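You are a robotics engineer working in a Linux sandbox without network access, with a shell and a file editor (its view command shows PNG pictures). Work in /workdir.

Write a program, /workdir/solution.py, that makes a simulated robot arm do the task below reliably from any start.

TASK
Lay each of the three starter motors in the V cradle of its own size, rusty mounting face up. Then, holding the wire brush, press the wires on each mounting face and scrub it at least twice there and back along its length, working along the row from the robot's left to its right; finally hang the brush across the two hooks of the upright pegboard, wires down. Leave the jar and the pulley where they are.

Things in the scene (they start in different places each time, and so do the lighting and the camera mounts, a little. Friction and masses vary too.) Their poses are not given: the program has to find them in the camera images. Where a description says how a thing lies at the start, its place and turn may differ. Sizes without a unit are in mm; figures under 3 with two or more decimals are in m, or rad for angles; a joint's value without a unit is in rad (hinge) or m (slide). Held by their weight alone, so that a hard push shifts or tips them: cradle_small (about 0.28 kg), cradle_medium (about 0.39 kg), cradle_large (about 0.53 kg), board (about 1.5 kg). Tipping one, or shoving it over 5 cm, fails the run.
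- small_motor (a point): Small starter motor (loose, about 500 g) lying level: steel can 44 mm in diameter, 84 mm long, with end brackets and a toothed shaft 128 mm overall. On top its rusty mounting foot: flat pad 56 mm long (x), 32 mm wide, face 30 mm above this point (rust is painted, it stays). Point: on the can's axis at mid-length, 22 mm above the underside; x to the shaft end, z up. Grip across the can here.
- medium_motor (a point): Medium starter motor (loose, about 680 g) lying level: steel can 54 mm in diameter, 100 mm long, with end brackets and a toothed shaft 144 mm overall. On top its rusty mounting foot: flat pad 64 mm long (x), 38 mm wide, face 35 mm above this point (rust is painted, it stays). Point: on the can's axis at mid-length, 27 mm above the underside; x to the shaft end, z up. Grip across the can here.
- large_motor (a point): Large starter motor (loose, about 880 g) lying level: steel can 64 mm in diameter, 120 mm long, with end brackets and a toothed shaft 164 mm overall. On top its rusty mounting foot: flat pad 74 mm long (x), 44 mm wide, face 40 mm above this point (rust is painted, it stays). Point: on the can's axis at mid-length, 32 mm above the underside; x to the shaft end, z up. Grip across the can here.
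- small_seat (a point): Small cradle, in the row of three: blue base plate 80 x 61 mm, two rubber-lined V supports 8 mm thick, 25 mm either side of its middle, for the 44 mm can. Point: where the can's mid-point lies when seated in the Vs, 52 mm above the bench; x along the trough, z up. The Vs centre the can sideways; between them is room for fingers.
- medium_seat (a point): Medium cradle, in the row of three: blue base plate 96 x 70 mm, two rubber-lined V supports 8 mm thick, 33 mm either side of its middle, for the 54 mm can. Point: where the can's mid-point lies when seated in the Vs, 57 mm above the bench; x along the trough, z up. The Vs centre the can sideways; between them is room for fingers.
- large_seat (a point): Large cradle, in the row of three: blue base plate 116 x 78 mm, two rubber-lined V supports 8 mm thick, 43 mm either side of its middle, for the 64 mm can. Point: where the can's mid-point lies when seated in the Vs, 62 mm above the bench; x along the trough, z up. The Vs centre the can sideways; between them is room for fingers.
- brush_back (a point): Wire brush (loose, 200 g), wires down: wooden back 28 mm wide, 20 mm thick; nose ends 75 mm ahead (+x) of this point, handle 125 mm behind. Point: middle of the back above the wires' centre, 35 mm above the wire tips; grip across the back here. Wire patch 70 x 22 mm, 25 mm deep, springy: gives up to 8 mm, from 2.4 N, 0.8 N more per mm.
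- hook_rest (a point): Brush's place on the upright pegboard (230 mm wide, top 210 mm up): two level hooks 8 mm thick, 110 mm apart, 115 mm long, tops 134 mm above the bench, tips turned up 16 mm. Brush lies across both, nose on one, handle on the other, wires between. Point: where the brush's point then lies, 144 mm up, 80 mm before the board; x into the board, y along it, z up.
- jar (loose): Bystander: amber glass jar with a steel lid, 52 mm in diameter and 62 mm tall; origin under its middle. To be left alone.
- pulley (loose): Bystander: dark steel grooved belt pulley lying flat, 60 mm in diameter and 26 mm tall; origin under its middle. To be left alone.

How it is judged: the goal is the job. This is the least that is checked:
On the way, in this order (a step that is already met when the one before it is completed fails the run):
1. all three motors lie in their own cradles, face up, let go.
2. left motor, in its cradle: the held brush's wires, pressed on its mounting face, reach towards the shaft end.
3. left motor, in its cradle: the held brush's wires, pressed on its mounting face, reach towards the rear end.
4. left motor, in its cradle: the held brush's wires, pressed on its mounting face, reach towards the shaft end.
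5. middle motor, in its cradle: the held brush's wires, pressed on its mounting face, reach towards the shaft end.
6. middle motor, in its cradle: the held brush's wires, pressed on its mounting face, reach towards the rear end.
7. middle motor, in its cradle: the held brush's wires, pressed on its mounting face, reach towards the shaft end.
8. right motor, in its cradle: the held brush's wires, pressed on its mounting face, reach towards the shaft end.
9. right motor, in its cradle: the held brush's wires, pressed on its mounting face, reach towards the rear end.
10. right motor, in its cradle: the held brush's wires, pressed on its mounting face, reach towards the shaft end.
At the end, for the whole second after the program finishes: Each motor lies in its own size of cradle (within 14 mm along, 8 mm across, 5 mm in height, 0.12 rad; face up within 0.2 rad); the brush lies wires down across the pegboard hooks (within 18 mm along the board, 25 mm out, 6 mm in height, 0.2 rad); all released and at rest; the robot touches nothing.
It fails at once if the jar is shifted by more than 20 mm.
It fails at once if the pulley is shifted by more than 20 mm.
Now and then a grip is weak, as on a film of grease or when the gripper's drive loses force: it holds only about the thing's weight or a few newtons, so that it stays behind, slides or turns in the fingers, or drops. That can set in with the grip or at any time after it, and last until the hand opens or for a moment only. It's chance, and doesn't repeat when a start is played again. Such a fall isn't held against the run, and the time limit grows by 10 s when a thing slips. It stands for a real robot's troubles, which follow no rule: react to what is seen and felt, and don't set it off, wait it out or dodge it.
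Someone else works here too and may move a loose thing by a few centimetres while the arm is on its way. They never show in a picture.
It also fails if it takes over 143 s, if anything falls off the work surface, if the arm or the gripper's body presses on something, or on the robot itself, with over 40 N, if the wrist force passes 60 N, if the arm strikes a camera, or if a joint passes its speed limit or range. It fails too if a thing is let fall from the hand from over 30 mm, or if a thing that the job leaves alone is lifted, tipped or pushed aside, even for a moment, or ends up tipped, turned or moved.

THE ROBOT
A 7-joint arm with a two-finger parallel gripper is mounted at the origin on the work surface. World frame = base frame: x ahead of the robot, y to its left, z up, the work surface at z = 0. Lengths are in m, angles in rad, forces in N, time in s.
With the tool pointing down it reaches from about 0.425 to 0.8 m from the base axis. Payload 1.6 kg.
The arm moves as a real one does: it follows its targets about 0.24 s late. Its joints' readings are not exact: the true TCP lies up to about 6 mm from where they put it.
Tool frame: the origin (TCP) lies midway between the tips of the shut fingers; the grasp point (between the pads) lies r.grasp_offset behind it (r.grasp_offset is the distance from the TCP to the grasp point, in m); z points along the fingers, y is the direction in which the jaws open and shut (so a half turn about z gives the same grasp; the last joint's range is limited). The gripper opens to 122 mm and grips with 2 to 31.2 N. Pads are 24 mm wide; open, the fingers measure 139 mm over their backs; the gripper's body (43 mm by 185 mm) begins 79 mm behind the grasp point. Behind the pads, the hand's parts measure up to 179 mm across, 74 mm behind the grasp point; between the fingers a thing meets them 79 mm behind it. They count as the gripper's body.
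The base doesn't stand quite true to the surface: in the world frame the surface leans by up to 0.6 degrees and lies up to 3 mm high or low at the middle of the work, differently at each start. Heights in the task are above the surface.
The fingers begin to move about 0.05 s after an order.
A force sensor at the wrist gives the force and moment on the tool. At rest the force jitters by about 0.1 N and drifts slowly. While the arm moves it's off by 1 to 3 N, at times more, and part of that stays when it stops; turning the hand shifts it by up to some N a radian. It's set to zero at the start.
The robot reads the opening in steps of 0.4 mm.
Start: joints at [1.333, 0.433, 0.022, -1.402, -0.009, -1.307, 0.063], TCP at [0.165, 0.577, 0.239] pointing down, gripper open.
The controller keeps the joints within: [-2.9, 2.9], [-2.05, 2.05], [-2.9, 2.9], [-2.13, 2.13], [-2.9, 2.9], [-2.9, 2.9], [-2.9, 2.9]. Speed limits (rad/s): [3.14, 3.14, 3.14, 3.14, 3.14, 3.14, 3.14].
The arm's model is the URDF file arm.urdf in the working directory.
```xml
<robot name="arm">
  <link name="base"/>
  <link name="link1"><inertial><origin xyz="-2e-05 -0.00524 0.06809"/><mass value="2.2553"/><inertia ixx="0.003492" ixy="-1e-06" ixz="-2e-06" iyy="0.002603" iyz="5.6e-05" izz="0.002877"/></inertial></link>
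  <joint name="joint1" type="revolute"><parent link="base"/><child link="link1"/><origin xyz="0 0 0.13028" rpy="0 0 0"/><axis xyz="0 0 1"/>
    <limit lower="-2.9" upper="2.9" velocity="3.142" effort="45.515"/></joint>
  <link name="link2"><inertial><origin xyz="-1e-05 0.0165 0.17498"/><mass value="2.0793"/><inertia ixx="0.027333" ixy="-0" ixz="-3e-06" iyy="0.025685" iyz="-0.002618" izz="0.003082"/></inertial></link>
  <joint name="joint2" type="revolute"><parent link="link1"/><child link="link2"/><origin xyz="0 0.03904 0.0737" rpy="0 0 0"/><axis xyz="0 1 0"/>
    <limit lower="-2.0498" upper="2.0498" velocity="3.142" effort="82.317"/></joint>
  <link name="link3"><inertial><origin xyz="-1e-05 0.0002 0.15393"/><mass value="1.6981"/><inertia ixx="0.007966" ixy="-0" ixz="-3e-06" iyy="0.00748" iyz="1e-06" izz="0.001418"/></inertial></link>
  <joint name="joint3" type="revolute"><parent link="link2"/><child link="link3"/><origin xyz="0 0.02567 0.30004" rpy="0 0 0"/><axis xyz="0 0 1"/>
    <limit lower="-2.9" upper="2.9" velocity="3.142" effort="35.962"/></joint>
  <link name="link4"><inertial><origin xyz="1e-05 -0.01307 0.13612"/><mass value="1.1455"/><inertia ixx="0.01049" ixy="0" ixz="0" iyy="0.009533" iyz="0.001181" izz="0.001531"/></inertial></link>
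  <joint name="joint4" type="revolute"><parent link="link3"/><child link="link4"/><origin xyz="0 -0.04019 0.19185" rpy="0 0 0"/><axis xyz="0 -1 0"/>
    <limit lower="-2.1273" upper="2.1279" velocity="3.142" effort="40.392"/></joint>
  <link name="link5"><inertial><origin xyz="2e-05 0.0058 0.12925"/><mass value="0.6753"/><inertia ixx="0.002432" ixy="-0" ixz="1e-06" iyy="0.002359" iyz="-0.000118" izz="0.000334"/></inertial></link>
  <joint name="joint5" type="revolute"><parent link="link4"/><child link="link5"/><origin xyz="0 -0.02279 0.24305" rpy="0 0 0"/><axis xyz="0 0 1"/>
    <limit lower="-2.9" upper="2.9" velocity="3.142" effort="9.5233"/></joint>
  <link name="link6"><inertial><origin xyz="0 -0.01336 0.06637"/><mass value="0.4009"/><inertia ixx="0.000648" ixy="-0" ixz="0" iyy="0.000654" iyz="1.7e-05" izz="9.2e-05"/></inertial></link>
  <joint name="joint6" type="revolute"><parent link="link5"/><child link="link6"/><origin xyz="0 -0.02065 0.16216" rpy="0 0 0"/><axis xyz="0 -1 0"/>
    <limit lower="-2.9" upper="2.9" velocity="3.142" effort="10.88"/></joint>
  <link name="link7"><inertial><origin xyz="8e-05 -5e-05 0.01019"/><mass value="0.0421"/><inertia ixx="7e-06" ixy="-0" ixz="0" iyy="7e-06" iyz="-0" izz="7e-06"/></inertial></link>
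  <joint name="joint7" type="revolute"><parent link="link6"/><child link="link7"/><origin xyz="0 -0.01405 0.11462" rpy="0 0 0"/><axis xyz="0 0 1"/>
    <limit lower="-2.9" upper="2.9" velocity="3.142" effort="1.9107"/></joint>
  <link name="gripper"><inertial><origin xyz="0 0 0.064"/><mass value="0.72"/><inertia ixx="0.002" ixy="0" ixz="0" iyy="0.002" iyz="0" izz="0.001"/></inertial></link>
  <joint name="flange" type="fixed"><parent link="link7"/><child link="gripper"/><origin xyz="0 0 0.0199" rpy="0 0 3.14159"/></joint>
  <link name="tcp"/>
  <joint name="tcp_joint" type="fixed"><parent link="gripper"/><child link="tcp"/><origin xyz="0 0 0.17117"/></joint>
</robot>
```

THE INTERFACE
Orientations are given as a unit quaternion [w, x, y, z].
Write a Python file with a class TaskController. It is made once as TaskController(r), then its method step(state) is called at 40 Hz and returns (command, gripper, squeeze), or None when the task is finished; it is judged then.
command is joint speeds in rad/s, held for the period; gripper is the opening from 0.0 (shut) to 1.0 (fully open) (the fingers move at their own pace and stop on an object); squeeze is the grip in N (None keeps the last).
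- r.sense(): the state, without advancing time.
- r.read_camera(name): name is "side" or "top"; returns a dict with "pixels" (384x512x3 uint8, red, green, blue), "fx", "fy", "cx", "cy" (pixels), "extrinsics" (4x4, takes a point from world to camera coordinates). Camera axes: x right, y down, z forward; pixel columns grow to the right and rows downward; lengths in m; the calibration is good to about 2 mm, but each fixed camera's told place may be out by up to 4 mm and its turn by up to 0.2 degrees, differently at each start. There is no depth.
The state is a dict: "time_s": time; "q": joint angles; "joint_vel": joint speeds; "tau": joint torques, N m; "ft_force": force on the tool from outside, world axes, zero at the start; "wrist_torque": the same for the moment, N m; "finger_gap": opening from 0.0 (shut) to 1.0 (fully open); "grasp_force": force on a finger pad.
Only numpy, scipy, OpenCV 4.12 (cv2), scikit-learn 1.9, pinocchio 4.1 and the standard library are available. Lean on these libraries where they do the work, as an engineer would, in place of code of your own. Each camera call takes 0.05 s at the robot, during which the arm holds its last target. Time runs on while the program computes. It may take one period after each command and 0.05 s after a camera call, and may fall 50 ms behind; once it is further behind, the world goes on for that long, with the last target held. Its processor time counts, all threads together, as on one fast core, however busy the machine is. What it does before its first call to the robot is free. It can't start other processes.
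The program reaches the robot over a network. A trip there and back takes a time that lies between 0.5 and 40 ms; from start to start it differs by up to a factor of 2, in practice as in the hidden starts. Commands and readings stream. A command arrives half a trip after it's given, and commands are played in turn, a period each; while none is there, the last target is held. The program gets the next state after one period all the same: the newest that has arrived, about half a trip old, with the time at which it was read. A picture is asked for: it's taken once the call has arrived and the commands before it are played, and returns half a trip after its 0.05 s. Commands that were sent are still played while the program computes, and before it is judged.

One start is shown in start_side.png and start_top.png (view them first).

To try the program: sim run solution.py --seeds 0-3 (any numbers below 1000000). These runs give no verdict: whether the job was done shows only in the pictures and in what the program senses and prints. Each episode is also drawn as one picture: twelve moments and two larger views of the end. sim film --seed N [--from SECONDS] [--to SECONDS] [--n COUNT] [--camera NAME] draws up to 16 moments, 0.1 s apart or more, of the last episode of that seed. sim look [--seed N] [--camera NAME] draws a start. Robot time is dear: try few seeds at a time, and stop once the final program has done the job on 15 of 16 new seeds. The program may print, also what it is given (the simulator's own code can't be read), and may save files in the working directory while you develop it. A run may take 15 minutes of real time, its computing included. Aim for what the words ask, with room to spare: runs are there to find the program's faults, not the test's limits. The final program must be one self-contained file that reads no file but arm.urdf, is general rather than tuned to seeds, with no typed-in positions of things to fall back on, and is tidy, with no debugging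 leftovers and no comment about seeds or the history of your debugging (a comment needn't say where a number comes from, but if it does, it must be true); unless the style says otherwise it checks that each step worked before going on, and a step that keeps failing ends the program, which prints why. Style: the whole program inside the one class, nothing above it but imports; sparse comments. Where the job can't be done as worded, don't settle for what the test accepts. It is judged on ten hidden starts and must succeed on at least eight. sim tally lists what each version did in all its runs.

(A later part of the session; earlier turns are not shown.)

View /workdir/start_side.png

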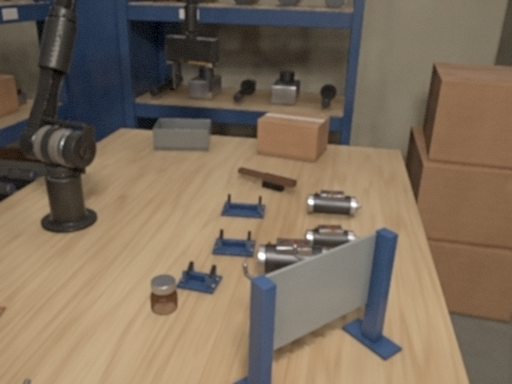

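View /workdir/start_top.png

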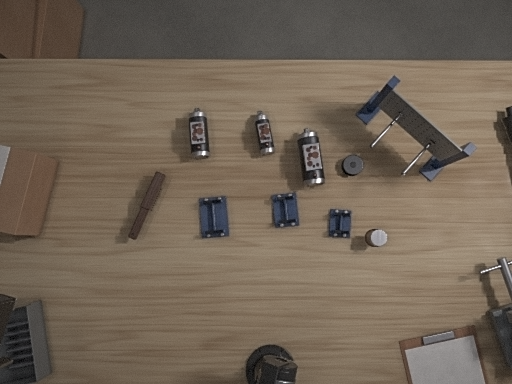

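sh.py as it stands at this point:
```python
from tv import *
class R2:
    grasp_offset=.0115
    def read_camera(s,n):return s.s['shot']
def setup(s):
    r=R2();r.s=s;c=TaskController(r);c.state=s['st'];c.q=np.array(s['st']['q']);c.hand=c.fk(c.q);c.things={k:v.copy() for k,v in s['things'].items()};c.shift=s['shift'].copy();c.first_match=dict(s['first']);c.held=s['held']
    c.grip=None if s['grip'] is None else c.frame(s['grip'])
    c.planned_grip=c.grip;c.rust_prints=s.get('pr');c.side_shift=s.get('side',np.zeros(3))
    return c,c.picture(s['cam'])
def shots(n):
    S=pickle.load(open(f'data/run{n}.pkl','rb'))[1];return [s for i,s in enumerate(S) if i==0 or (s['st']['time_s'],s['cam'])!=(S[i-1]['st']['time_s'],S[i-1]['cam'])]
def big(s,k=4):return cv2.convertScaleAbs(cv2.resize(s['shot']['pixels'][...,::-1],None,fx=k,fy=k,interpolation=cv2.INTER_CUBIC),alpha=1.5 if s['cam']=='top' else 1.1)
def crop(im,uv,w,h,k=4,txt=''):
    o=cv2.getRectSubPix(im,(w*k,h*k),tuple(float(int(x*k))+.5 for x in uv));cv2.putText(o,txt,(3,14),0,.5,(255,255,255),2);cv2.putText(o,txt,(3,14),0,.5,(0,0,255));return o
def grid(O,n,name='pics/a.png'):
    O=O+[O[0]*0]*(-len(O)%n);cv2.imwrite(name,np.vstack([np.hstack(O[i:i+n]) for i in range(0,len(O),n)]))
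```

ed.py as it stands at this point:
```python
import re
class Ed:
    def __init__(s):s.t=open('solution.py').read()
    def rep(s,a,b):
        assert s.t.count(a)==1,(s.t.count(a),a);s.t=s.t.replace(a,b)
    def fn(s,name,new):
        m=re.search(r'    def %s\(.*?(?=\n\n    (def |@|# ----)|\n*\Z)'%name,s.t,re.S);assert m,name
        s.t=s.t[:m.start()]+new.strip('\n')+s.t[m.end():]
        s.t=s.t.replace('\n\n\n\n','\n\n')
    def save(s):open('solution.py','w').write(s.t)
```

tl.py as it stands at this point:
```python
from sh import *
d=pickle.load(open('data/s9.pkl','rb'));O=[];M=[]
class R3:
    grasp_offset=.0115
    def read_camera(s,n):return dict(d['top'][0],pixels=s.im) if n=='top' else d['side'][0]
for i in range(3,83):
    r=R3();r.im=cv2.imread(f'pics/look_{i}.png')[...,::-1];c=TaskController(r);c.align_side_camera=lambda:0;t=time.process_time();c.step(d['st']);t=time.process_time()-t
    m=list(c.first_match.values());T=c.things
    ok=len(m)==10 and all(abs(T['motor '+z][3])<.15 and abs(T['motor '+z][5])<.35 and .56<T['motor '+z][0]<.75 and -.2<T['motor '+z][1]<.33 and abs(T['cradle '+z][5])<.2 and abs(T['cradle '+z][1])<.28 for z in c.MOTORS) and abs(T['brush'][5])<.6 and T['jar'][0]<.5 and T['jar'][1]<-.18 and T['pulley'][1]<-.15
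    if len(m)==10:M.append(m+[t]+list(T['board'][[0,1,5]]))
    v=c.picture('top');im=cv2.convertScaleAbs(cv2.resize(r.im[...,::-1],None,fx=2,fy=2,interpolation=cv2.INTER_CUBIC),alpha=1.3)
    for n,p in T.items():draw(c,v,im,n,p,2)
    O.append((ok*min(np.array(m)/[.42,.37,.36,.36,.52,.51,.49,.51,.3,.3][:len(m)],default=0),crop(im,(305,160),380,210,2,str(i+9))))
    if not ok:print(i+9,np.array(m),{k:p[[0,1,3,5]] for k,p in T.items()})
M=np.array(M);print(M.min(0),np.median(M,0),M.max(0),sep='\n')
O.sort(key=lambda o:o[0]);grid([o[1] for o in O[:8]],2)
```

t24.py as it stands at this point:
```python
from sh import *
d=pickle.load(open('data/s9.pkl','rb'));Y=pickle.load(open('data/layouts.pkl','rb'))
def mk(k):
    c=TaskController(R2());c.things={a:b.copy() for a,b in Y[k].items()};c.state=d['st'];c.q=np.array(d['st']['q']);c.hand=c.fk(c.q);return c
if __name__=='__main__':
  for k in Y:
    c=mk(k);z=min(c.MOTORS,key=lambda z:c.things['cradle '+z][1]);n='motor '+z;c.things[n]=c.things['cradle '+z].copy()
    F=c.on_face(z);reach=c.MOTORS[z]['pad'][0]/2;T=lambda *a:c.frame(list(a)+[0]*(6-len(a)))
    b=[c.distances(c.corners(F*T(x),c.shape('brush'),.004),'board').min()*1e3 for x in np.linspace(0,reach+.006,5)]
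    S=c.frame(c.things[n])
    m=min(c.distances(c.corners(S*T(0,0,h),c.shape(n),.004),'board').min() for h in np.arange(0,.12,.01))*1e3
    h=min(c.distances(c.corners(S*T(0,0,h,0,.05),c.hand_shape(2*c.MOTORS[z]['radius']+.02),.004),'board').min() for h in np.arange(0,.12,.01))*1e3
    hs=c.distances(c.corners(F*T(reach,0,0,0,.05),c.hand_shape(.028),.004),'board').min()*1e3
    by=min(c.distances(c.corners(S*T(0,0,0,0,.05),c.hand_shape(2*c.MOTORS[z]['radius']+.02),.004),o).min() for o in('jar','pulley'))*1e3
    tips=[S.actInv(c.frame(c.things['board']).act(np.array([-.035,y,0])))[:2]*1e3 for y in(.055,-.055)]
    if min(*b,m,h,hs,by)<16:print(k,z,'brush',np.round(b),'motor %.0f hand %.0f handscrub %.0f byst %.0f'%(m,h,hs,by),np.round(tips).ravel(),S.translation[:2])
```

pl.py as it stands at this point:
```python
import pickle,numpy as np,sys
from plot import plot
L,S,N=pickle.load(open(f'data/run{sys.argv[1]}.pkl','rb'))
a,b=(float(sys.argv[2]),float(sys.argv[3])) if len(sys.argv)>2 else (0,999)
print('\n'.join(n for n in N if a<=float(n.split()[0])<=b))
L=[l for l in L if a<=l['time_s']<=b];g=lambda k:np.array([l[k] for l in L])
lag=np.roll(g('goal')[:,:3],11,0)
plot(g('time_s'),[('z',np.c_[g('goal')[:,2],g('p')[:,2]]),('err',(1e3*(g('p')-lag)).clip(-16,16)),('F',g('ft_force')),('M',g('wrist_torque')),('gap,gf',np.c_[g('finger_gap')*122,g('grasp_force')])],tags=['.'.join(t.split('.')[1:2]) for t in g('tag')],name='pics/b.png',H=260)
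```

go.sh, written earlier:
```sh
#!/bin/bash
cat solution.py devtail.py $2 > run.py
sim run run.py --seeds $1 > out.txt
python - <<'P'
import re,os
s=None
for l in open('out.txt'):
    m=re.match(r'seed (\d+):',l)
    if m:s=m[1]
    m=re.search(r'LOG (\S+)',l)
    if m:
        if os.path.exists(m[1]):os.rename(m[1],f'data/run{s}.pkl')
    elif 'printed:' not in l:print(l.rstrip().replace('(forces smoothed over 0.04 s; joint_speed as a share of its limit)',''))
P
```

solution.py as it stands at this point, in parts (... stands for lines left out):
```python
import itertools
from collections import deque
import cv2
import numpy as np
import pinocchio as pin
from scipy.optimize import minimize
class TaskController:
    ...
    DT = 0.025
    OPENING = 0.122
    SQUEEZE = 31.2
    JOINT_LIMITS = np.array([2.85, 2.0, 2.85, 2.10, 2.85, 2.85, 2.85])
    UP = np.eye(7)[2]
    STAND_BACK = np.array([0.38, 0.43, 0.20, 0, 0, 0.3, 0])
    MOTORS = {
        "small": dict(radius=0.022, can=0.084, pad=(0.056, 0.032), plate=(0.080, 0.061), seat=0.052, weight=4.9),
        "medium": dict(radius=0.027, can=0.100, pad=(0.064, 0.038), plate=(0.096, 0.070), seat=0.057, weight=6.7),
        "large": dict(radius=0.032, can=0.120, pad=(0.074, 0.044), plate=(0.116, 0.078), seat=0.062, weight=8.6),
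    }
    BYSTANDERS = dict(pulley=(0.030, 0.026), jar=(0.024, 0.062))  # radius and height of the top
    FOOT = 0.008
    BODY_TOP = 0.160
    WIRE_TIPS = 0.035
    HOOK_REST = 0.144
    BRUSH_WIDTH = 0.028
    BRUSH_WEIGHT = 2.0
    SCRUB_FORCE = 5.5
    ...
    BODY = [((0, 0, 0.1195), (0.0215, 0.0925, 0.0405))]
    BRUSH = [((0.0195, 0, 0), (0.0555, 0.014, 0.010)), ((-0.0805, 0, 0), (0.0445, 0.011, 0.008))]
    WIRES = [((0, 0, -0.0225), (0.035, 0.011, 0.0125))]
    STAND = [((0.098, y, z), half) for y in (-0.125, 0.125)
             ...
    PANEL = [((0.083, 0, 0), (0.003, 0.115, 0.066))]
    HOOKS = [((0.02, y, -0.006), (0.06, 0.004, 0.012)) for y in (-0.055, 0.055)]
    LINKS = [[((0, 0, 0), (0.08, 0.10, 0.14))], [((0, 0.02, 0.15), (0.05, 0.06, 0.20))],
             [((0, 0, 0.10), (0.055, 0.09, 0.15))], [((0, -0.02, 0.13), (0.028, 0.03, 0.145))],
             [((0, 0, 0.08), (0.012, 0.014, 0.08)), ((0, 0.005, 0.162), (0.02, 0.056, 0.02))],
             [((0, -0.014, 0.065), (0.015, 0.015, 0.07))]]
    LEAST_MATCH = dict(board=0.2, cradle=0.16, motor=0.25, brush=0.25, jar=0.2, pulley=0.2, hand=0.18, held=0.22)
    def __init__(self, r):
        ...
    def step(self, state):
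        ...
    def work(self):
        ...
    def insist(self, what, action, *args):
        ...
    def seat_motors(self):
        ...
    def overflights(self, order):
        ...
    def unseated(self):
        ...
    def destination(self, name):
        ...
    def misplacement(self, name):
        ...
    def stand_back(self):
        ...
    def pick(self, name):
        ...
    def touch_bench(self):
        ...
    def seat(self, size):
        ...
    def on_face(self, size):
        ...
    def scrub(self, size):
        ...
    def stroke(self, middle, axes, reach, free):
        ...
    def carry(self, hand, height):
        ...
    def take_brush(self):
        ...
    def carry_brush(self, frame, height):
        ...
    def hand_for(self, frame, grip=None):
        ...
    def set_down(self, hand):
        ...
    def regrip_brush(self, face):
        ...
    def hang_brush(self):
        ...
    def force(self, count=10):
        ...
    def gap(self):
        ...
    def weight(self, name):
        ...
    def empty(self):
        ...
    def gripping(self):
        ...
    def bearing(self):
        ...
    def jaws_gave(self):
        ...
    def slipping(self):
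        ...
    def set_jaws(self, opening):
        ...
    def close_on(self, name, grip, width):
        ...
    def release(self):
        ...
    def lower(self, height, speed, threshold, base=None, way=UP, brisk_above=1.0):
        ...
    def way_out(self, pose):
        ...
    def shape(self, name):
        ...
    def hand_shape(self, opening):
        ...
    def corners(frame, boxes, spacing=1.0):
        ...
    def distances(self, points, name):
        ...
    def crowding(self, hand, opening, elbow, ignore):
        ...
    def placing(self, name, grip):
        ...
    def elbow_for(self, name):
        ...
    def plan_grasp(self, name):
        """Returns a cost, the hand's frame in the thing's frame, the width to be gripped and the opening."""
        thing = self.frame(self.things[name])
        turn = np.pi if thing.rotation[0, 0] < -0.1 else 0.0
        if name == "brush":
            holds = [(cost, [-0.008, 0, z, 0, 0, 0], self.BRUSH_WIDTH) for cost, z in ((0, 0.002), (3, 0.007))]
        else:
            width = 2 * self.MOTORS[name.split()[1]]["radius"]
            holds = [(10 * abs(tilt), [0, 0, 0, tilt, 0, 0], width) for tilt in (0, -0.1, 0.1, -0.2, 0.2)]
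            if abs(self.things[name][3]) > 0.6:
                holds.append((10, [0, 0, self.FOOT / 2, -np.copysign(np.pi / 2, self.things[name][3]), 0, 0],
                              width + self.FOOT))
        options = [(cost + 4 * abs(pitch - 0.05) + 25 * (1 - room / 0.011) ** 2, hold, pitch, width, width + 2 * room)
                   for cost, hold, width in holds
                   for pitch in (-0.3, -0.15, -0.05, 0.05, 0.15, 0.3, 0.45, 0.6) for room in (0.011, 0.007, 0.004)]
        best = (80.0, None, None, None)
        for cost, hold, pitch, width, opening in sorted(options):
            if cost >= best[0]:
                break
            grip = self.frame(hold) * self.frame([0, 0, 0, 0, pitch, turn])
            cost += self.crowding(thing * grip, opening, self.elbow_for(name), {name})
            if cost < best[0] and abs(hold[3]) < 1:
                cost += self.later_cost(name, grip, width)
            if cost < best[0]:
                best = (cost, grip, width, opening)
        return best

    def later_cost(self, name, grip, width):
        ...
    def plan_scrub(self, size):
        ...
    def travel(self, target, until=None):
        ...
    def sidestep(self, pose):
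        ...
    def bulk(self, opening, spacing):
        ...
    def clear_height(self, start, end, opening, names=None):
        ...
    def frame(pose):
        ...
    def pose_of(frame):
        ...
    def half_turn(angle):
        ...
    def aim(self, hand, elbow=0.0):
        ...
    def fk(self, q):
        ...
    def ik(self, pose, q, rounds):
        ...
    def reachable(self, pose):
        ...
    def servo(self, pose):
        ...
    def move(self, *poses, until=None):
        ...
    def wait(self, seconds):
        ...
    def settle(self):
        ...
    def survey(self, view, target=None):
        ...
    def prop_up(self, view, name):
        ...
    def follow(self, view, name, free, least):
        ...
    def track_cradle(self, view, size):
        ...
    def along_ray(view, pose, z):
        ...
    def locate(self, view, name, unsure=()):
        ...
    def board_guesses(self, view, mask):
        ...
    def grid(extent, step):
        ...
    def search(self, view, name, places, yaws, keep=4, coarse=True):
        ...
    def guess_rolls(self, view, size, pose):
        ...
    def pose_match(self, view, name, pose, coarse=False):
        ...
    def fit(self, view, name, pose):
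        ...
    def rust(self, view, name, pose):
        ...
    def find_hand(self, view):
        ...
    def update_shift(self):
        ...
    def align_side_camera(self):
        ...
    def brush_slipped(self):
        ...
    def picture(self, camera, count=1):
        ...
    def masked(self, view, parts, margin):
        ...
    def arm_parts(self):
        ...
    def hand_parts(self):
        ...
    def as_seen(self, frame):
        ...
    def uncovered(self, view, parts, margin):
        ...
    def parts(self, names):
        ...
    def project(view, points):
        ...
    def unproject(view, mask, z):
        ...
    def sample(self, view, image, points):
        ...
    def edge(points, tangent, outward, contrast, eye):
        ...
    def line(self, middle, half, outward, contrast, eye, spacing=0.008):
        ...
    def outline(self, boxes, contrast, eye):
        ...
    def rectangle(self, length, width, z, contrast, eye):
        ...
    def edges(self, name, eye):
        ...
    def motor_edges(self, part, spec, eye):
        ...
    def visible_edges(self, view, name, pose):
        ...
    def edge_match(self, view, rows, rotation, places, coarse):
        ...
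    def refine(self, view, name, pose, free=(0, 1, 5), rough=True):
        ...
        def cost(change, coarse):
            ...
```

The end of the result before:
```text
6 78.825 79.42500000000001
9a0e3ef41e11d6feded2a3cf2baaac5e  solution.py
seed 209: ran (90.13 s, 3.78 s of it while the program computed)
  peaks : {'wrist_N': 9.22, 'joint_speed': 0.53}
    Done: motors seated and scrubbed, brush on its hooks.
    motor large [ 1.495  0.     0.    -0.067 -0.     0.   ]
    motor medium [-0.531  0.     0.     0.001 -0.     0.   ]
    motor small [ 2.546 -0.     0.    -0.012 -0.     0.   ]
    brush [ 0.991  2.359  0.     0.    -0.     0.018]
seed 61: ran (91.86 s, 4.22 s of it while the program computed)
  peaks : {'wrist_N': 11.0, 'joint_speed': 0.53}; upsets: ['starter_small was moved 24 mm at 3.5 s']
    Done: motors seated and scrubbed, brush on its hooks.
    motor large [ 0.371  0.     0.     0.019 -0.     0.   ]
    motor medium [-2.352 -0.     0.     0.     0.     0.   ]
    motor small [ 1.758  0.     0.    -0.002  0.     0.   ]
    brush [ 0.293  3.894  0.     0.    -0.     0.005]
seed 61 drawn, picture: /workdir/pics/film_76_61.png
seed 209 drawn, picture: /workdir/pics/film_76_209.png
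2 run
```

```bash
cd /workdir && for s in $(seq 400 459); do echo "$s $(sim look --seed $s --camera top | grep -o '/workdir[^ ]*png')"; done > data/looks2.txt; tail -2 data/looks2.txt; export OMP_NUM_THREADS=1; cp data/layouts.pkl data/layouts1.pkl; cat > t32.py <<'E'
from sh import *
d=pickle.load(open('data/s9.pkl','rb'));rng=np.random.default_rng(0)
class R3:
    grasp_offset=.0115
    def read_camera(s,n):return dict(d['top'][0],pixels=s.im) if n=='top' else d['side'][0]
Y={};M=[]
for l in open('data/looks2.txt'):
    k,f=l.split();k=int(k);r=R3();r.im=cv2.imread(f)[...,::-1];c=TaskController(r);c.align_side_camera=lambda:0;c.step(d['st']);T=c.things;m=list(c.first_match.values())
    ok=len(m)==10 and all(abs(T['motor '+z][3])<.15 and abs(T['motor '+z][5])<.35 and .56<T['motor '+z][0]<.75 and -.2<T['motor '+z][1]<.33 and abs(T['cradle '+z][5])<.2 and abs(T['cradle '+z][1])<.28 for z in c.MOTORS) and abs(T['brush'][5])<.6 and T['jar'][0]<.5 and T['jar'][1]<-.18 and T['pulley'][1]<-.15
    if not ok:print(k,f,np.array(m),{a:p[[0,1,5]] for a,p in T.items()})
    if len(m)==10:M.append(m)
    Y[k]={a:p.copy() for a,p in T.items()};p0=T['motor small'].copy()
    for _ in range(20):
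        a=rng.uniform(0,6.28);T['motor small']=p0+[.028*np.cos(a),.028*np.sin(a),0,0,0,0];P=c.corners(c.frame(T['motor small']),c.shape('motor small'),.005)
        if min(c.distances(P,o).min() for o in T if o!='motor small')>.01:Y[k+1000]=T;break
print(np.min(M,0),np.median(M,0));pickle.dump(Y,open('data/layouts.pkl','wb'))
E
python t32.py; python dry.py solution.py
```

```text
458 /workdir/pics/look_141.png
459 /workdir/pics/look_142.png
415 /workdir/pics/look_98.png [0.321 0.494 0.535 0.484 0.334 0.32  0.341 0.399 0.311 0.224] {'board': array([ 0.526, -0.261, -0.774]), 'motor large': array([0.648, 0.279, 0.066]), 'motor medium': array([ 0.627,  0.077, -0.132]), 'motor small': array([ 0.696, -0.059,  0.117]), 'cradle large': array([ 0.469, -0.14 , -0.03 ]), 'cradle medium': array([0.461, 0.035, 0.069]), 'cradle small': array([ 0.456,  0.145, -0.008]), 'brush': array([ 0.448,  0.387, -0.173]), 'pulley': array([ 0.392, -0.273,  0.04 ]), 'jar': array([ 0.579, -0.265,  0.092])}
Giving up: cannot find the motor large.
425 /workdir/pics/look_108.png [0.342] {'board': array([ 0.536, -0.306, -0.877])}
23 | 81 |  | motor large/cradle large 3@12.7 seat.carry.settle | motor large/board 3@13.1 seat.set_down.lower
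28 | 80 |  | motor large/brush 3@9.4 pick.move
67 | 81 |  | hand/board 4@31.0 pick.wait
114 | 80 |  | motor large/cradle large 3@33.3 seat.carry.settle
105 78.30000000000001 81.5
Traceback (most recent call last):
  File "/workdir/t32.py", line 12, in <module>
    Y[k]={a:p.copy() for a,p in T.items()};p0=T['motor small'].copy()
                                              ~^^^^^^^^^^^^^^^
KeyError: 'motor small'
```

```bash
cd /workdir && python -c "
import cv2
cv2.imwrite('pics/a.png',cv2.resize(cv2.imread('pics/look_108.png'),None,fx=3,fy=3,interpolation=cv2.INTER_CUBIC))"
```

View /workdir/pics/a.png

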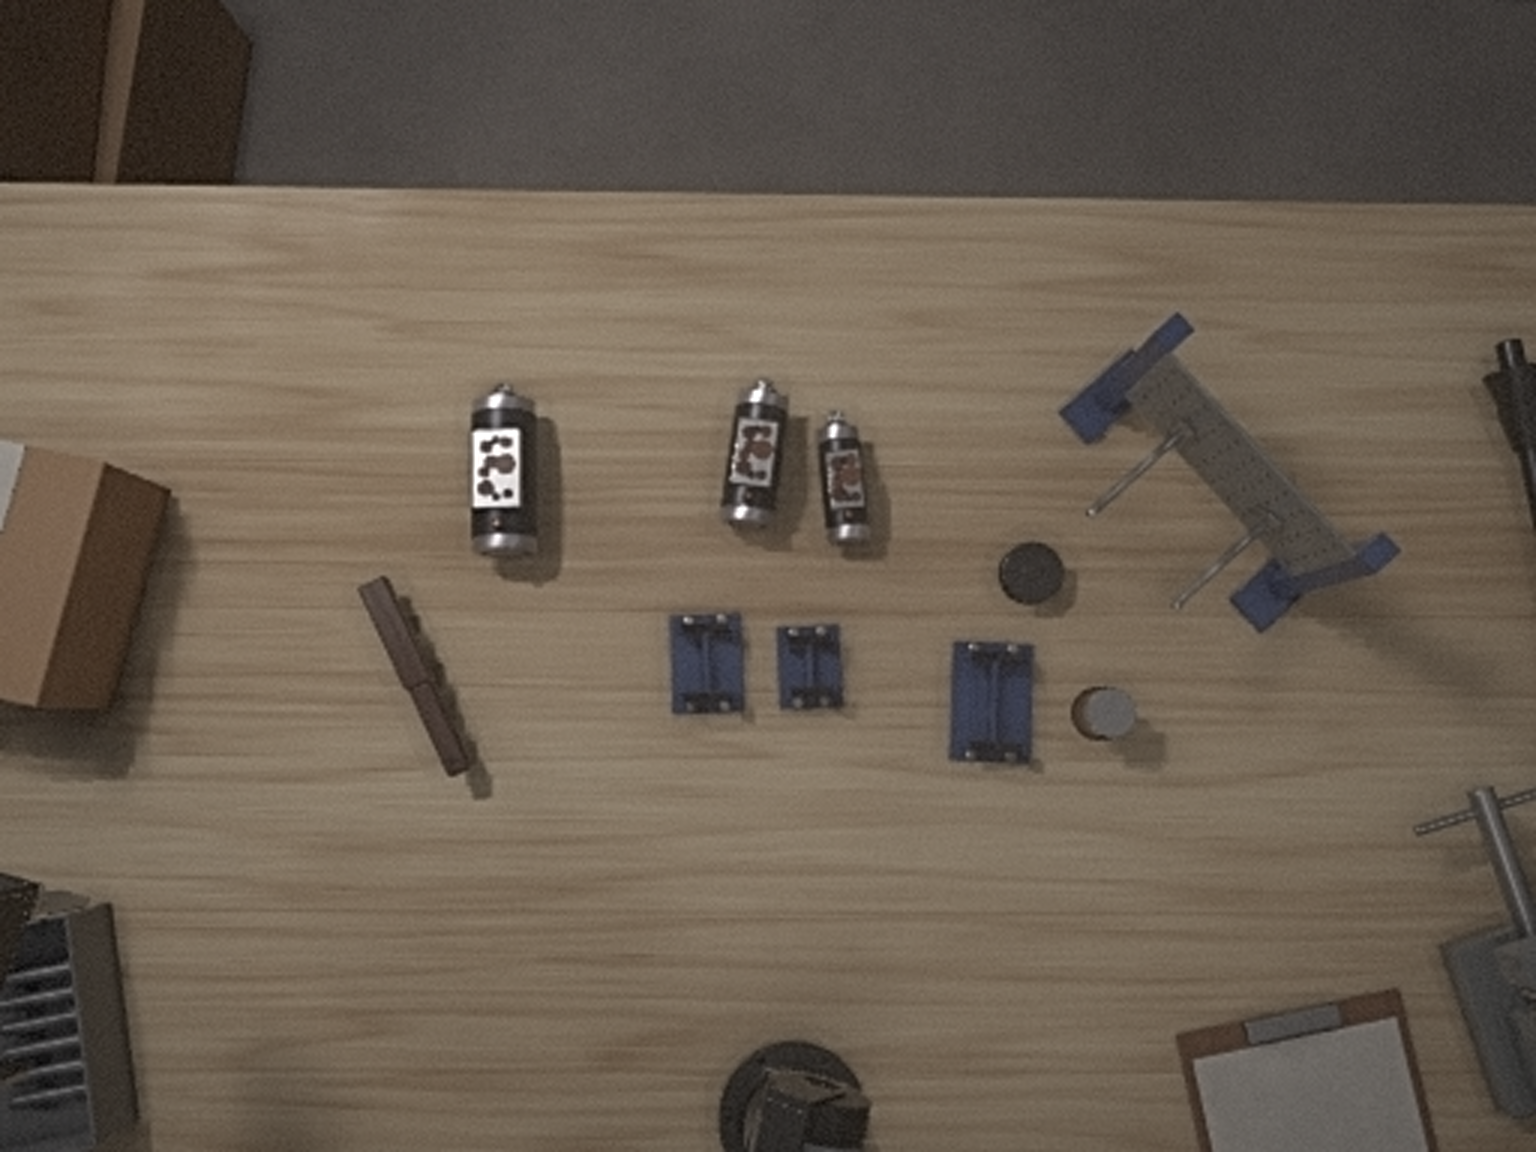

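```bash
cd /workdir && export OMP_NUM_THREADS=1; cat > t33.py <<'E'
from sh import *
d=pickle.load(open('data/s9.pkl','rb'))
class R3:
    grasp_offset=.0115
    def read_camera(s,n):return dict(d['top'][0],pixels=s.im) if n=='top' else d['side'][0]
r=R3();r.im=cv2.imread('pics/look_108.png')[...,::-1];c=TaskController(r);c.align_side_camera=lambda:0;c.step(d['st']);v=c.picture('top')
l,b,re,g,cl=cv2.split(v['soft']);w=np.s_[152:161:2,161:171:2]
print(l[w],re[w],cv2.blur(g,(25,25))[w],cl[w].min(),c.first_match,sep='\n')
E
python t33.py; grep -n "rusty" solution.py
```

```text
Giving up: cannot find the motor large.
[[1.561 1.165 1.204 1.142 1.144]
 [1.316 0.904 0.889 0.855 0.883]
 [1.05  1.173 1.295 1.041 1.04 ]
 [1.175 1.516 1.781 1.608 1.598]
 [1.145 1.347 1.797 1.872 1.844]]
[[-0.082 -0.05  -0.043 -0.035 -0.04 ]
 [-0.063 -0.024 -0.011 -0.003 -0.011]
 [-0.042 -0.044 -0.048 -0.03  -0.033]
 [-0.053 -0.07  -0.085 -0.079 -0.08 ]
 [-0.053 -0.066 -0.093 -0.099 -0.099]]
[[0.155 0.163 0.167 0.169 0.166]
 [0.157 0.165 0.169 0.172 0.169]
 [0.157 0.165 0.17  0.172 0.169]
 [0.154 0.162 0.166 0.169 0.166]
 [0.149 0.157 0.162 0.164 0.162]]
1.0000001
{'board': np.float64(0.3421191077268207)}
763:            rusty = cv2.dilate((red > 0.01).astype(np.uint8), np.ones((5, 5), np.uint8)) > 0
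764:            faces = self.unproject(view, vacant & rusty & (metal > 0.035), 2 * radius + self.FOOT)
```

```bash
cd /workdir && export OMP_NUM_THREADS=1; python - <<'E'
from ed import Ed
e=Ed()
e.rep('''            rusty = cv2.dilate((red > 0.01).astype(np.uint8), np.ones((5, 5), np.uint8)) > 0
            faces = self.unproject(view, vacant & rusty & (metal > 0.035), 2 * radius + self.FOOT)
''','''            rust_or_glare = cv2.dilate(((red > 0.01) | (light > 1.35)).astype(np.uint8), np.ones((5, 5), np.uint8)) > 0
            faces = self.unproject(view, vacant & rust_or_glare & (metal > 0.035), 2 * radius + self.FOOT)
''')
e.save()
E
awk 'length>120' solution.py; python tl.py | cut -c1-110; python t32.py | cut -c1-160; python dry.py solution.py
```

```text
44 [0.441 0.549 0.544 0.52  0.402 0.387 0.379 0.629 0.319 0.435] {'board': array([ 0.52 , -0.3  ,  0.   , -0.7
48 [0.4   0.49  0.517 0.48  0.383 0.377 0.37  0.485 0.33  0.323] {'board': array([ 0.486, -0.367,  0.   , -0.7
[ 0.276  0.455  0.441  0.361  0.235  0.225  0.251  0.344  0.279  0.295  1.207  0.486 -0.392 -1.03 ]
[ 0.37   0.526  0.517  0.498  0.362  0.347  0.348  0.473  0.428  0.411  1.693  0.567 -0.313 -0.871]
[ 0.447  0.627  0.623  0.585  0.404  0.398  0.38   0.629  0.489  0.478  2.315  0.645 -0.249 -0.735]
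415 /workdir/pics/look_98.png [0.321 0.494 0.535 0.484 0.334 0.32  0.341 0.399 0.311 0.224] {'board': array([ 0.526, -0.261, -0.774]), 'motor large': array([0.6
427 /workdir/pics/look_110.png [0.449 0.538 0.49  0.505 0.381 0.366 0.371 0.572 0.452 0.413] {'board': array([ 0.595, -0.366, -0.924]), 'motor large': array([ 0
455 /workdir/pics/look_138.png [0.38  0.638 0.61  0.572 0.39  0.376 0.369 0.446 0.357 0.316] {'board': array([ 0.524, -0.277, -0.77 ]), 'motor large': array([0.
[0.268 0.388 0.353 0.377 0.267 0.272 0.251 0.366 0.272 0.224] [0.381 0.536 0.525 0.505 0.362 0.359 0.36  0.475 0.436 0.411]
1414 | 80 |  | hand/motor large 5@18.9 pick.lower
415 | 80 |  | motor large/cradle large 3@12.4 seat.carry.settle
1415 | 80 |  | motor large/cradle large 3@12.4 seat.carry.settle
434 | 81 |  | hand/board 0@13.1 seat.set_down.lower
1434 | 81 |  | hand/board 0@13.1 seat.set_down.lower
439 | 79 |  | hand/motor medium 2@7.5 touch_bench.lower.wait | motor large/cradle large 3@12.2 carry.travel.move | motor large/board 3@12.4 seat.carry.settle
1439 | 79 |  | hand/motor medium 2@7.5 touch_bench.lower.wait | motor large/cradle large 3@12.2 carry.travel.move | motor large/board 3@12.4 seat.carry.settle
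443 | 81 |  | hand/board 3@20.8 carry.travel.move
1443 | 82 |  | hand/board 2@20.9 carry.travel.move
1444 | 80 |  | hand/motor small 5@8.0 touch_bench.lower.wait
120 78.17500000000001 81.80000000000001
```

```bash
cd /workdir && export OMP_NUM_THREADS=1; python - <<'E'
from t24 import *
for k in (427,455):print(k,{a:p[[0,1,5]] for a,p in Y[k].items()})
for k in (434,439,443):
    c=mk(k);print(k,{a:p[[0,1,5]] for a,p in Y[k].items() if a[0] in 'mc'})
E
python t24.py | grep -v '^1'; python t25.py 2>&1 | grep '^4'
```

```text
427 {'board': array([ 0.595, -0.366, -0.924]), 'motor large': array([ 0.685,  0.161, -0.146]), 'motor medium': array([ 0.693, -0.096,  0.114]), 'motor small': array([ 0.672,  0.016, -0.229]), 'cradle large': array([ 0.45 , -0.004, -0.123]), 'cradle medium': array([0.427, 0.119, 0.029]), 'cradle small': array([ 0.504, -0.121, -0.021]), 'brush': array([ 0.539,  0.278, -0.636]), 'pulley': array([ 0.527, -0.288, -0.169]), 'jar': array([ 0.425, -0.33 ,  0.13 ])}
455 {'board': array([ 0.524, -0.277, -0.77 ]), 'motor large': array([0.672, 0.093, 0.206]), 'motor medium': array([ 0.657, -0.07 ,  0.054]), 'motor small': array([0.613, 0.184, 0.022]), 'cradle large': array([ 0.477, -0.127,  0.05 ]), 'cradle medium': array([0.456, 0.132, 0.005]), 'cradle small': array([0.428, 0.014, 0.089]), 'brush': array([ 0.441,  0.364, -0.182]), 'pulley': array([ 0.377, -0.279, -0.02 ]), 'jar': array([ 0.547, -0.231, -0.145])}
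434 {'motor large': array([ 0.595, -0.121, -0.303]), 'motor medium': array([0.64 , 0.227, 0.169]), 'motor small': array([0.652, 0.009, 0.077]), 'cradle large': array([0.411, 0.191, 0.026]), 'cradle medium': array([ 0.451, -0.023, -0.069]), 'cradle small': array([ 0.445, -0.191, -0.076])}
439 {'motor large': array([0.63 , 0.092, 0.146]), 'motor medium': array([ 0.636,  0.202, -0.114]), 'motor small': array([ 0.627, -0.064,  0.011]), 'cradle large': array([ 0.477, -0.233,  0.009]), 'cradle medium': array([0.449, 0.127, 0.012]), 'cradle small': array([ 0.459, -0.002,  0.028])}
443 {'motor large': array([0.652, 0.22 , 0.072]), 'motor medium': array([ 0.686,  0.063, -0.149]), 'motor small': array([ 0.614, -0.153,  0.059]), 'cradle large': array([ 0.451, -0.192, -0.042]), 'cradle medium': array([0.412, 0.14 , 0.054]), 'cradle small': array([ 0.429, -0.067,  0.054])}
401 large brush [89. 83. 79. 75. 73.] motor 74 hand 94 handscrub 84 byst 7 [217. -30. 127. -93.] [ 0.385 -0.207]
411 large brush [43. 32. 21. 11.  0.] motor 28 hand 14 handscrub 56 byst 64 [124.  -8.  46. -85.] [ 0.462 -0.199]
429 medium brush [40. 33. 26. 19. 16.] motor 40 hand 24 handscrub 54 byst 36 [ 115.  -36.   42. -118.] [ 0.491 -0.182]
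432 medium brush [42. 35. 29. 24. 21.] motor 42 hand 6 handscrub 52 byst 48 [ 114.  -41.   24. -105.] [ 0.487 -0.182]
434 small brush [6. 0. 0. 0. 0.] motor 10 hand 0 handscrub 33 byst 50 [ 88.  11.   3. -60.] [ 0.445 -0.191]
439 large brush [0. 0. 0. 0. 0.] motor 0 hand 0 handscrub 11 byst 36 [ 66. -14. -25. -76.] [ 0.477 -0.233]
444 medium brush [88. 85. 84. 83. 83.] motor 80 hand 73 handscrub 66 byst 13 [ 105. -103.   26. -180.] [ 0.445 -0.156]
445 medium brush [51. 44. 37. 31. 26.] motor 51 hand 10 handscrub 51 byst 33 [ 124.  -44.   33. -106.] [ 0.412 -0.203]
401 | large c3 p0.30 [10.  0.] [0. 0.] room [22. 74. 74. 68.]
411 | scrub large aside 0 yaw 0.45 reach 37 room 23 step [0. 0.] 0.02s
413 | medium c5 p0.60 [10.  0.] [0. 0.] room [20. 41. 41. 38.]
415 | large c0 p0.05 [0. 0.] [-20.   0.] room [389.  22.  17.  37.]
421 | medium c8 p0.60 [ 0. 10.] [0. 0.] room [ 17. 115. 115. 111.]
434 | small c30 p0.05 [0. 0.] [-20.   0.] room [144.   5.   5.   0.] | scrub small aside 8 yaw 0.75 reach 28 room 13 step [0. 0.] 0.10s
439 | large c5 p0.29 [0. 0.] [-40.  10.] room [276.  18.   2.  11.] | scrub large aside 0 yaw 0.60 reach 26 room 12 step [0. 0.] 0.14s
443 | small c19 p0.15 [-10.  20.] [0. 0.] room [ 22. 182. 182. 182.]
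458 | large c0 p-0.05 [-10.   0.] [0. 0.] room [ 27. 263. 263. 263.]
```

```bash
cd /workdir && export OMP_NUM_THREADS=1; python - <<'E'
from ed import Ed
e=Ed()
e.rep('''            holds = [(10 * abs(tilt), [0, 0, 0, tilt, 0, 0], width) for tilt in (0, -0.1, 0.1, -0.2, 0.2)]
''','''            holds = [(10 * abs(tilt), [0, 0, 0, tilt, 0, 0], width) for tilt in (0, -0.1, 0.1, -0.2, 0.2)]
            holds += [(6 + 400 * abs(along), [along, 0, 0, 0, 0, 0], width) for along in (-0.02, -0.01, 0.01, 0.02)]
''')
e.save()
E
python t25.py 2>&1 | grep '^4\|^ *\['; python dry.py solution.py 434 1434 439 443 1443; cp data/layouts.pkl data/layouts2.pkl; cp data/layouts1.pkl data/layouts.pkl; python t25.py | grep '^[0-9]'; python dry.py solution.py 23 55 57 67 114
```

```text
401 | large c3 p0.30 [10.  0.] [0. 0.] room [22. 74. 74. 68.]
411 | scrub large aside 0 yaw 0.45 reach 37 room 23 step [0. 0.] 0.02s
413 | medium c5 p0.60 [10.  0.] [0. 0.] room [20. 41. 41. 38.]
415 | large c0 p0.05 [0. 0.] [-20.   0.] room [389.  22.  17.  37.]
421 | medium c8 p0.60 [ 0. 10.] [0. 0.] room [ 17. 115. 115. 111.]
434 | small c30 p0.05 [0. 0.] [-20.   0.] room [144.   5.   5.   0.] | scrub small aside 8 yaw 0.75 reach 28 room 13 step [0. 0.] 0.10s
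439 | large c5 p0.29 [0. 0.] [-40.  10.] room [276.  18.   2.  11.] | scrub large aside 0 yaw 0.60 reach 26 room 12 step [0. 0.] 0.14s
443 | small c19 p0.15 [-10.  20.] [0. 0.] room [ 22. 182. 182. 182.]
458 | large c0 p-0.05 [-10.   0.] [0. 0.] room [ 27. 263. 263. 263.]
[[0.005 0.014]
 [0.047 0.015]
 [0.887 0.046]]
434 | 81 |  | hand/board 0@13.1 seat.set_down.lower
1434 | 81 |  | hand/board 0@13.1 seat.set_down.lower
439 | 79 |  | hand/motor medium 2@7.5 touch_bench.lower.wait | motor large/cradle large 3@12.2 carry.travel.move | motor large/board 3@12.4 seat.carry.settle
443 | 81 |  | hand/board 3@20.8 carry.travel.move
1443 | 82 |  | hand/cradle small 0@24.2 seat.set_down.lower
5 79.10000000000001 81.7
20 | medium c2 p0.05 [10.  0.] [0. 0.] room [24. 35. 35. 23.]
23 | large c1 p-0.15 [0. 0.] [-10.  20.] room [204.  17.   2.  19.] | scrub large aside 4 yaw 0.00 reach 37 room 12 step [0. 0.] 0.02s
35 | medium c2 p0.45 [ 0. 10.] [0. 0.] room [ 21. 243. 243. 239.]
38 | medium c2 p0.05 [10.  0.] [0. 0.] room [23. 37. 37. 25.]
46 | medium c0 p0.05 [-10.   0.] [0. 0.] room [22. 81. 81. 80.]
55 | small c10 p0.30 [10.  0.] [0. 0.] room [19. 28. 28. 25.]
57 | medium c5 p0.15 [0. 0.] [-50. -10.] room [184.  21.  12.  12.] | scrub medium aside 8 yaw 0.45 reach 22 room 8 step [0. 0.] 0.30s
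67 | small c21 p0.05 [-30.  10.] [0. 0.] room [ 22. 204. 204. 202.]
70 | medium c2 p0.05 [ 0. 10.] [0. 0.] room [ 26. 317. 317. 316.]
78 | large c1 p0.05 [-10.   0.] [0. 0.] room [ 18. 319. 319. 318.]
107 | medium c1 p0.05 [ 0. 10.] [0. 0.] room [ 26. 165. 165. 163.]
114 | large c1 p-0.15 [0. 0.] [-20. -10.] room [366.  16.  12.  18.] | scrub large aside 0 yaw 0.60 reach 37 room 16 step [0. 0.] 0.02s
207 | small c1 p-0.05 [-10.   0.] [0. 0.] room [ 32. 123. 125. 125.]
23 | 81 |  | motor large/cradle large 3@12.7 seat.carry.settle | motor large/board 3@13.1 seat.set_down.lower
67 | 81 |  | hand/board 4@31.0 pick.wait
114 | 80 |  | motor large/cradle large 3@33.3 seat.carry.settle
5 79.35000000000001 81.5
```

```bash
cd /workdir && sed -i '/holds += \[(6 + 400/d' solution.py && md5sum solution.py && ./go.sh 300-303
```

```text
97d4c21581e0905bed88c2e9a5e8f70c  solution.py
seed 300: ran (101.57 s, 4.03 s of it while the program computed)
  peaks : {'wrist_N': 8.31, 'joint_speed': 0.56}; upsets: ['starter_small was moved 15 mm at 6.6 s']
    Done: motors seated and scrubbed, brush on its hooks.
    motor large [0.24  0.    0.    0.009 0.    0.   ]
    motor medium [-0.486  0.     0.     0.029 -0.     0.   ]
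    motor small [8.094 0.    0.    0.07  0.    0.   ]
    brush [-0.003  3.752  0.     0.    -0.     0.007]
seed 301: ran (96.05 s, 4.92 s of it while the program computed)
  peaks : {'wrist_N': 8.8, 'joint_speed': 0.59}; upsets: ['starter_small was moved 23 mm at 3.4 s']
    Trying to seat the small motor: it has moved.
    Trying to pick up the brush: the grip is wrong or weak.
    Done: motors seated and scrubbed, brush on its hooks.
    motor large [-1.397 -0.     0.     0.012 -0.     0.   ]
    motor medium [ 0.528  0.     0.     0.043 -0.     0.   ]
    motor small [ 2.64   0.     0.    -0.004 -0.     0.   ]
    brush [ 2.271  2.613  0.     0.    -0.     0.002]
seed 302: ran (93.79 s, 4.37 s of it while the program computed)
  peaks : {'wrist_N': 8.59, 'joint_speed': 0.54}; upsets: ['starter_small was moved 35 mm at 3.3 s']
    Trying to seat the small motor: it has moved.
    Done: motors seated and scrubbed, brush on its hooks.
    motor large [-0.824 -0.     0.     0.019  0.     0.   ]
    motor medium [ 0.303  0.     0.    -0.032 -0.     0.   ]
    motor small [ 0.312 -0.     0.    -0.042  0.     0.   ]
    brush [ 1.133  4.186  0.     0.    -0.     0.015]
seed 303: ran (89.94 s, 4.33 s of it while the program computed)
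  peaks : {'wrist_N': 9.27, 'joint_speed': 0.59}
    Done: motors seated and scrubbed, brush on its hooks.
    motor large [ 0.487 -0.     0.    -0.026  0.     0.   ]
    motor medium [-0.937  0.     0.    -0.019  0.     0.   ]
    motor small [ 0.443  0.     0.    -0.015 -0.     0.   ]
    brush [-0.6    3.166  0.     0.    -0.     0.016]
seed 300 drawn, picture: /workdir/pics/film_80_300.png
seed 301 drawn, picture: /workdir/pics/film_80_301.png
seed 302 drawn, picture: /workdir/pics/film_80_302.png
seed 303 drawn, picture: /workdir/pics/film_80_303.png
4 run
```

```bash
cd /workdir && export OMP_NUM_THREADS=1; sed 's/cradle large/cradle small/;s/motor large/motor small/' t13.py > t13b.py; python t13b.py 300 | head -14; python pl.py 300 0 58 | grep -v inhand; cat > t34.py <<'E'
from sh import *
O=[]
for s in [s for s in shots('300') if s['cam']=='top' and 15<s['st']['time_s']<58 and 'carry' not in s['tag']][:6]:
    c,v=setup(s);im=big(s,6);n='motor small';c.survey(v,n if 'pick' in s['tag'] and np.hypot(*(c.hand.translation-c.things[n][:3])[:2])<.06 else None)
    draw(c,v,im,n,c.things[n],6);O.append(crop(im,c.project(v,c.things['cradle small'][:3]),90,90,6,'%.1f'%s['st']['time_s']))
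grid(O,3)
E
python t34.py
```

View /workdir/pics/a.png

```text
4.8 pick.settle            [422.92 113.53  52.     0.    -0.06] [572.78   9.22  22.    -0.     0.01]
14.9 seat.carry.settle      [422.92 113.53  52.     0.    -0.06] [572.7    9.19  22.    -0.     0.01]
19.7 pick.settle            [422.92 113.53  52.     0.    -0.06] [572.7    9.19  22.    -0.     0.01]
25.9 seat.carry.settle      [422.92 113.53  52.     0.    -0.06] [572.7    9.19  22.    -0.     0.01]
30.2 pick.settle            [422.92 113.53  52.     0.    -0.06] [422.92 113.53  52.     0.    -0.06]
37.4 seat.carry.settle      [422.92 113.53  52.     0.    -0.06] [429.83 113.11  52.     0.03  -0.06]
42.2 stand_back.wait        [422.92 113.53  52.     0.    -0.06] [429.83 113.11  52.     0.03  -0.06]
44.8 pick.settle            [422.92 113.53  52.     0.    -0.06] [409.55 114.33  52.     0.01  -0.06]
50.2 seat.carry.settle      [422.92 113.53  52.     0.    -0.06] [409.55 114.33  52.     0.01  -0.06]
54.4 stand_back.wait        [422.92 113.53  52.     0.    -0.06] [422.92 113.53  52.     0.    -0.06]
56.0 scrub.take_brush.pick. [415.18 112.31  52.     0.    -0.05] [423.19 111.88  52.     0.07  -0.05]
62.2 scrub.carry_brush.carr [415.18 112.31  52.     0.    -0.05] [423.24 111.88  52.     0.08  -0.05]
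72.1 scrub.carry_brush.carr [415.18 112.31  52.     0.    -0.05] [423.24 111.88  52.     0.08  -0.05]
82.5 scrub.carry_brush.carr [415.18 112.31  52.     0.    -0.05] [423.24 111.88  52.     0.08  -0.05]
0.0 side [3. 0. 4.] 0.37294417793050755
4.8 shift [ 2.5 -2.5  0. ] pick.settle 0.28
4.8 locate motor large True [0.668 0.208 0.032 0.    0.    0.   ] moved 0.2
14.9 shift [-1.4 -1.4  6. ] seat.carry.settle 0.39
19.7 shift [-0.4 -2.4  6. ] pick.settle 0.32
25.9 shift [-0.7 -2.8  6. ] seat.carry.settle 0.35
30.2 shift [-0.7 -2.   6. ] pick.settle 0.32
30.2 locate motor medium True [ 0.64  -0.116  0.027 -0.     0.     0.147] moved 0.3
37.4 shift [-0.9 -2.   6. ] seat.carry.settle 0.31
42.2 locate motor small True [ 0.41   0.118  0.022  0.     0.    -0.048] moved 36.1
42.2 grasp motor small 17.1 [0.   0.   0.   0.   0.05 0.  ] [0.044 0.066] 0.18s
44.8 shift [-0.6 -2.9  6. ] pick.settle 0.37
44.8 grasp motor small 17.1 [0.   0.   0.   0.   0.05 0.  ] [0.044 0.066] 0.18s
50.2 shift [-0.7 -2.9  6. ] seat.carry.settle 0.35
56.0 shift [-0.  -3.6  6. ] scrub.take_brush.pick.settle 0.33
56.0 locate brush True [ 0.464  0.308  0.035  0.     0.    -0.356] moved 1.1
```

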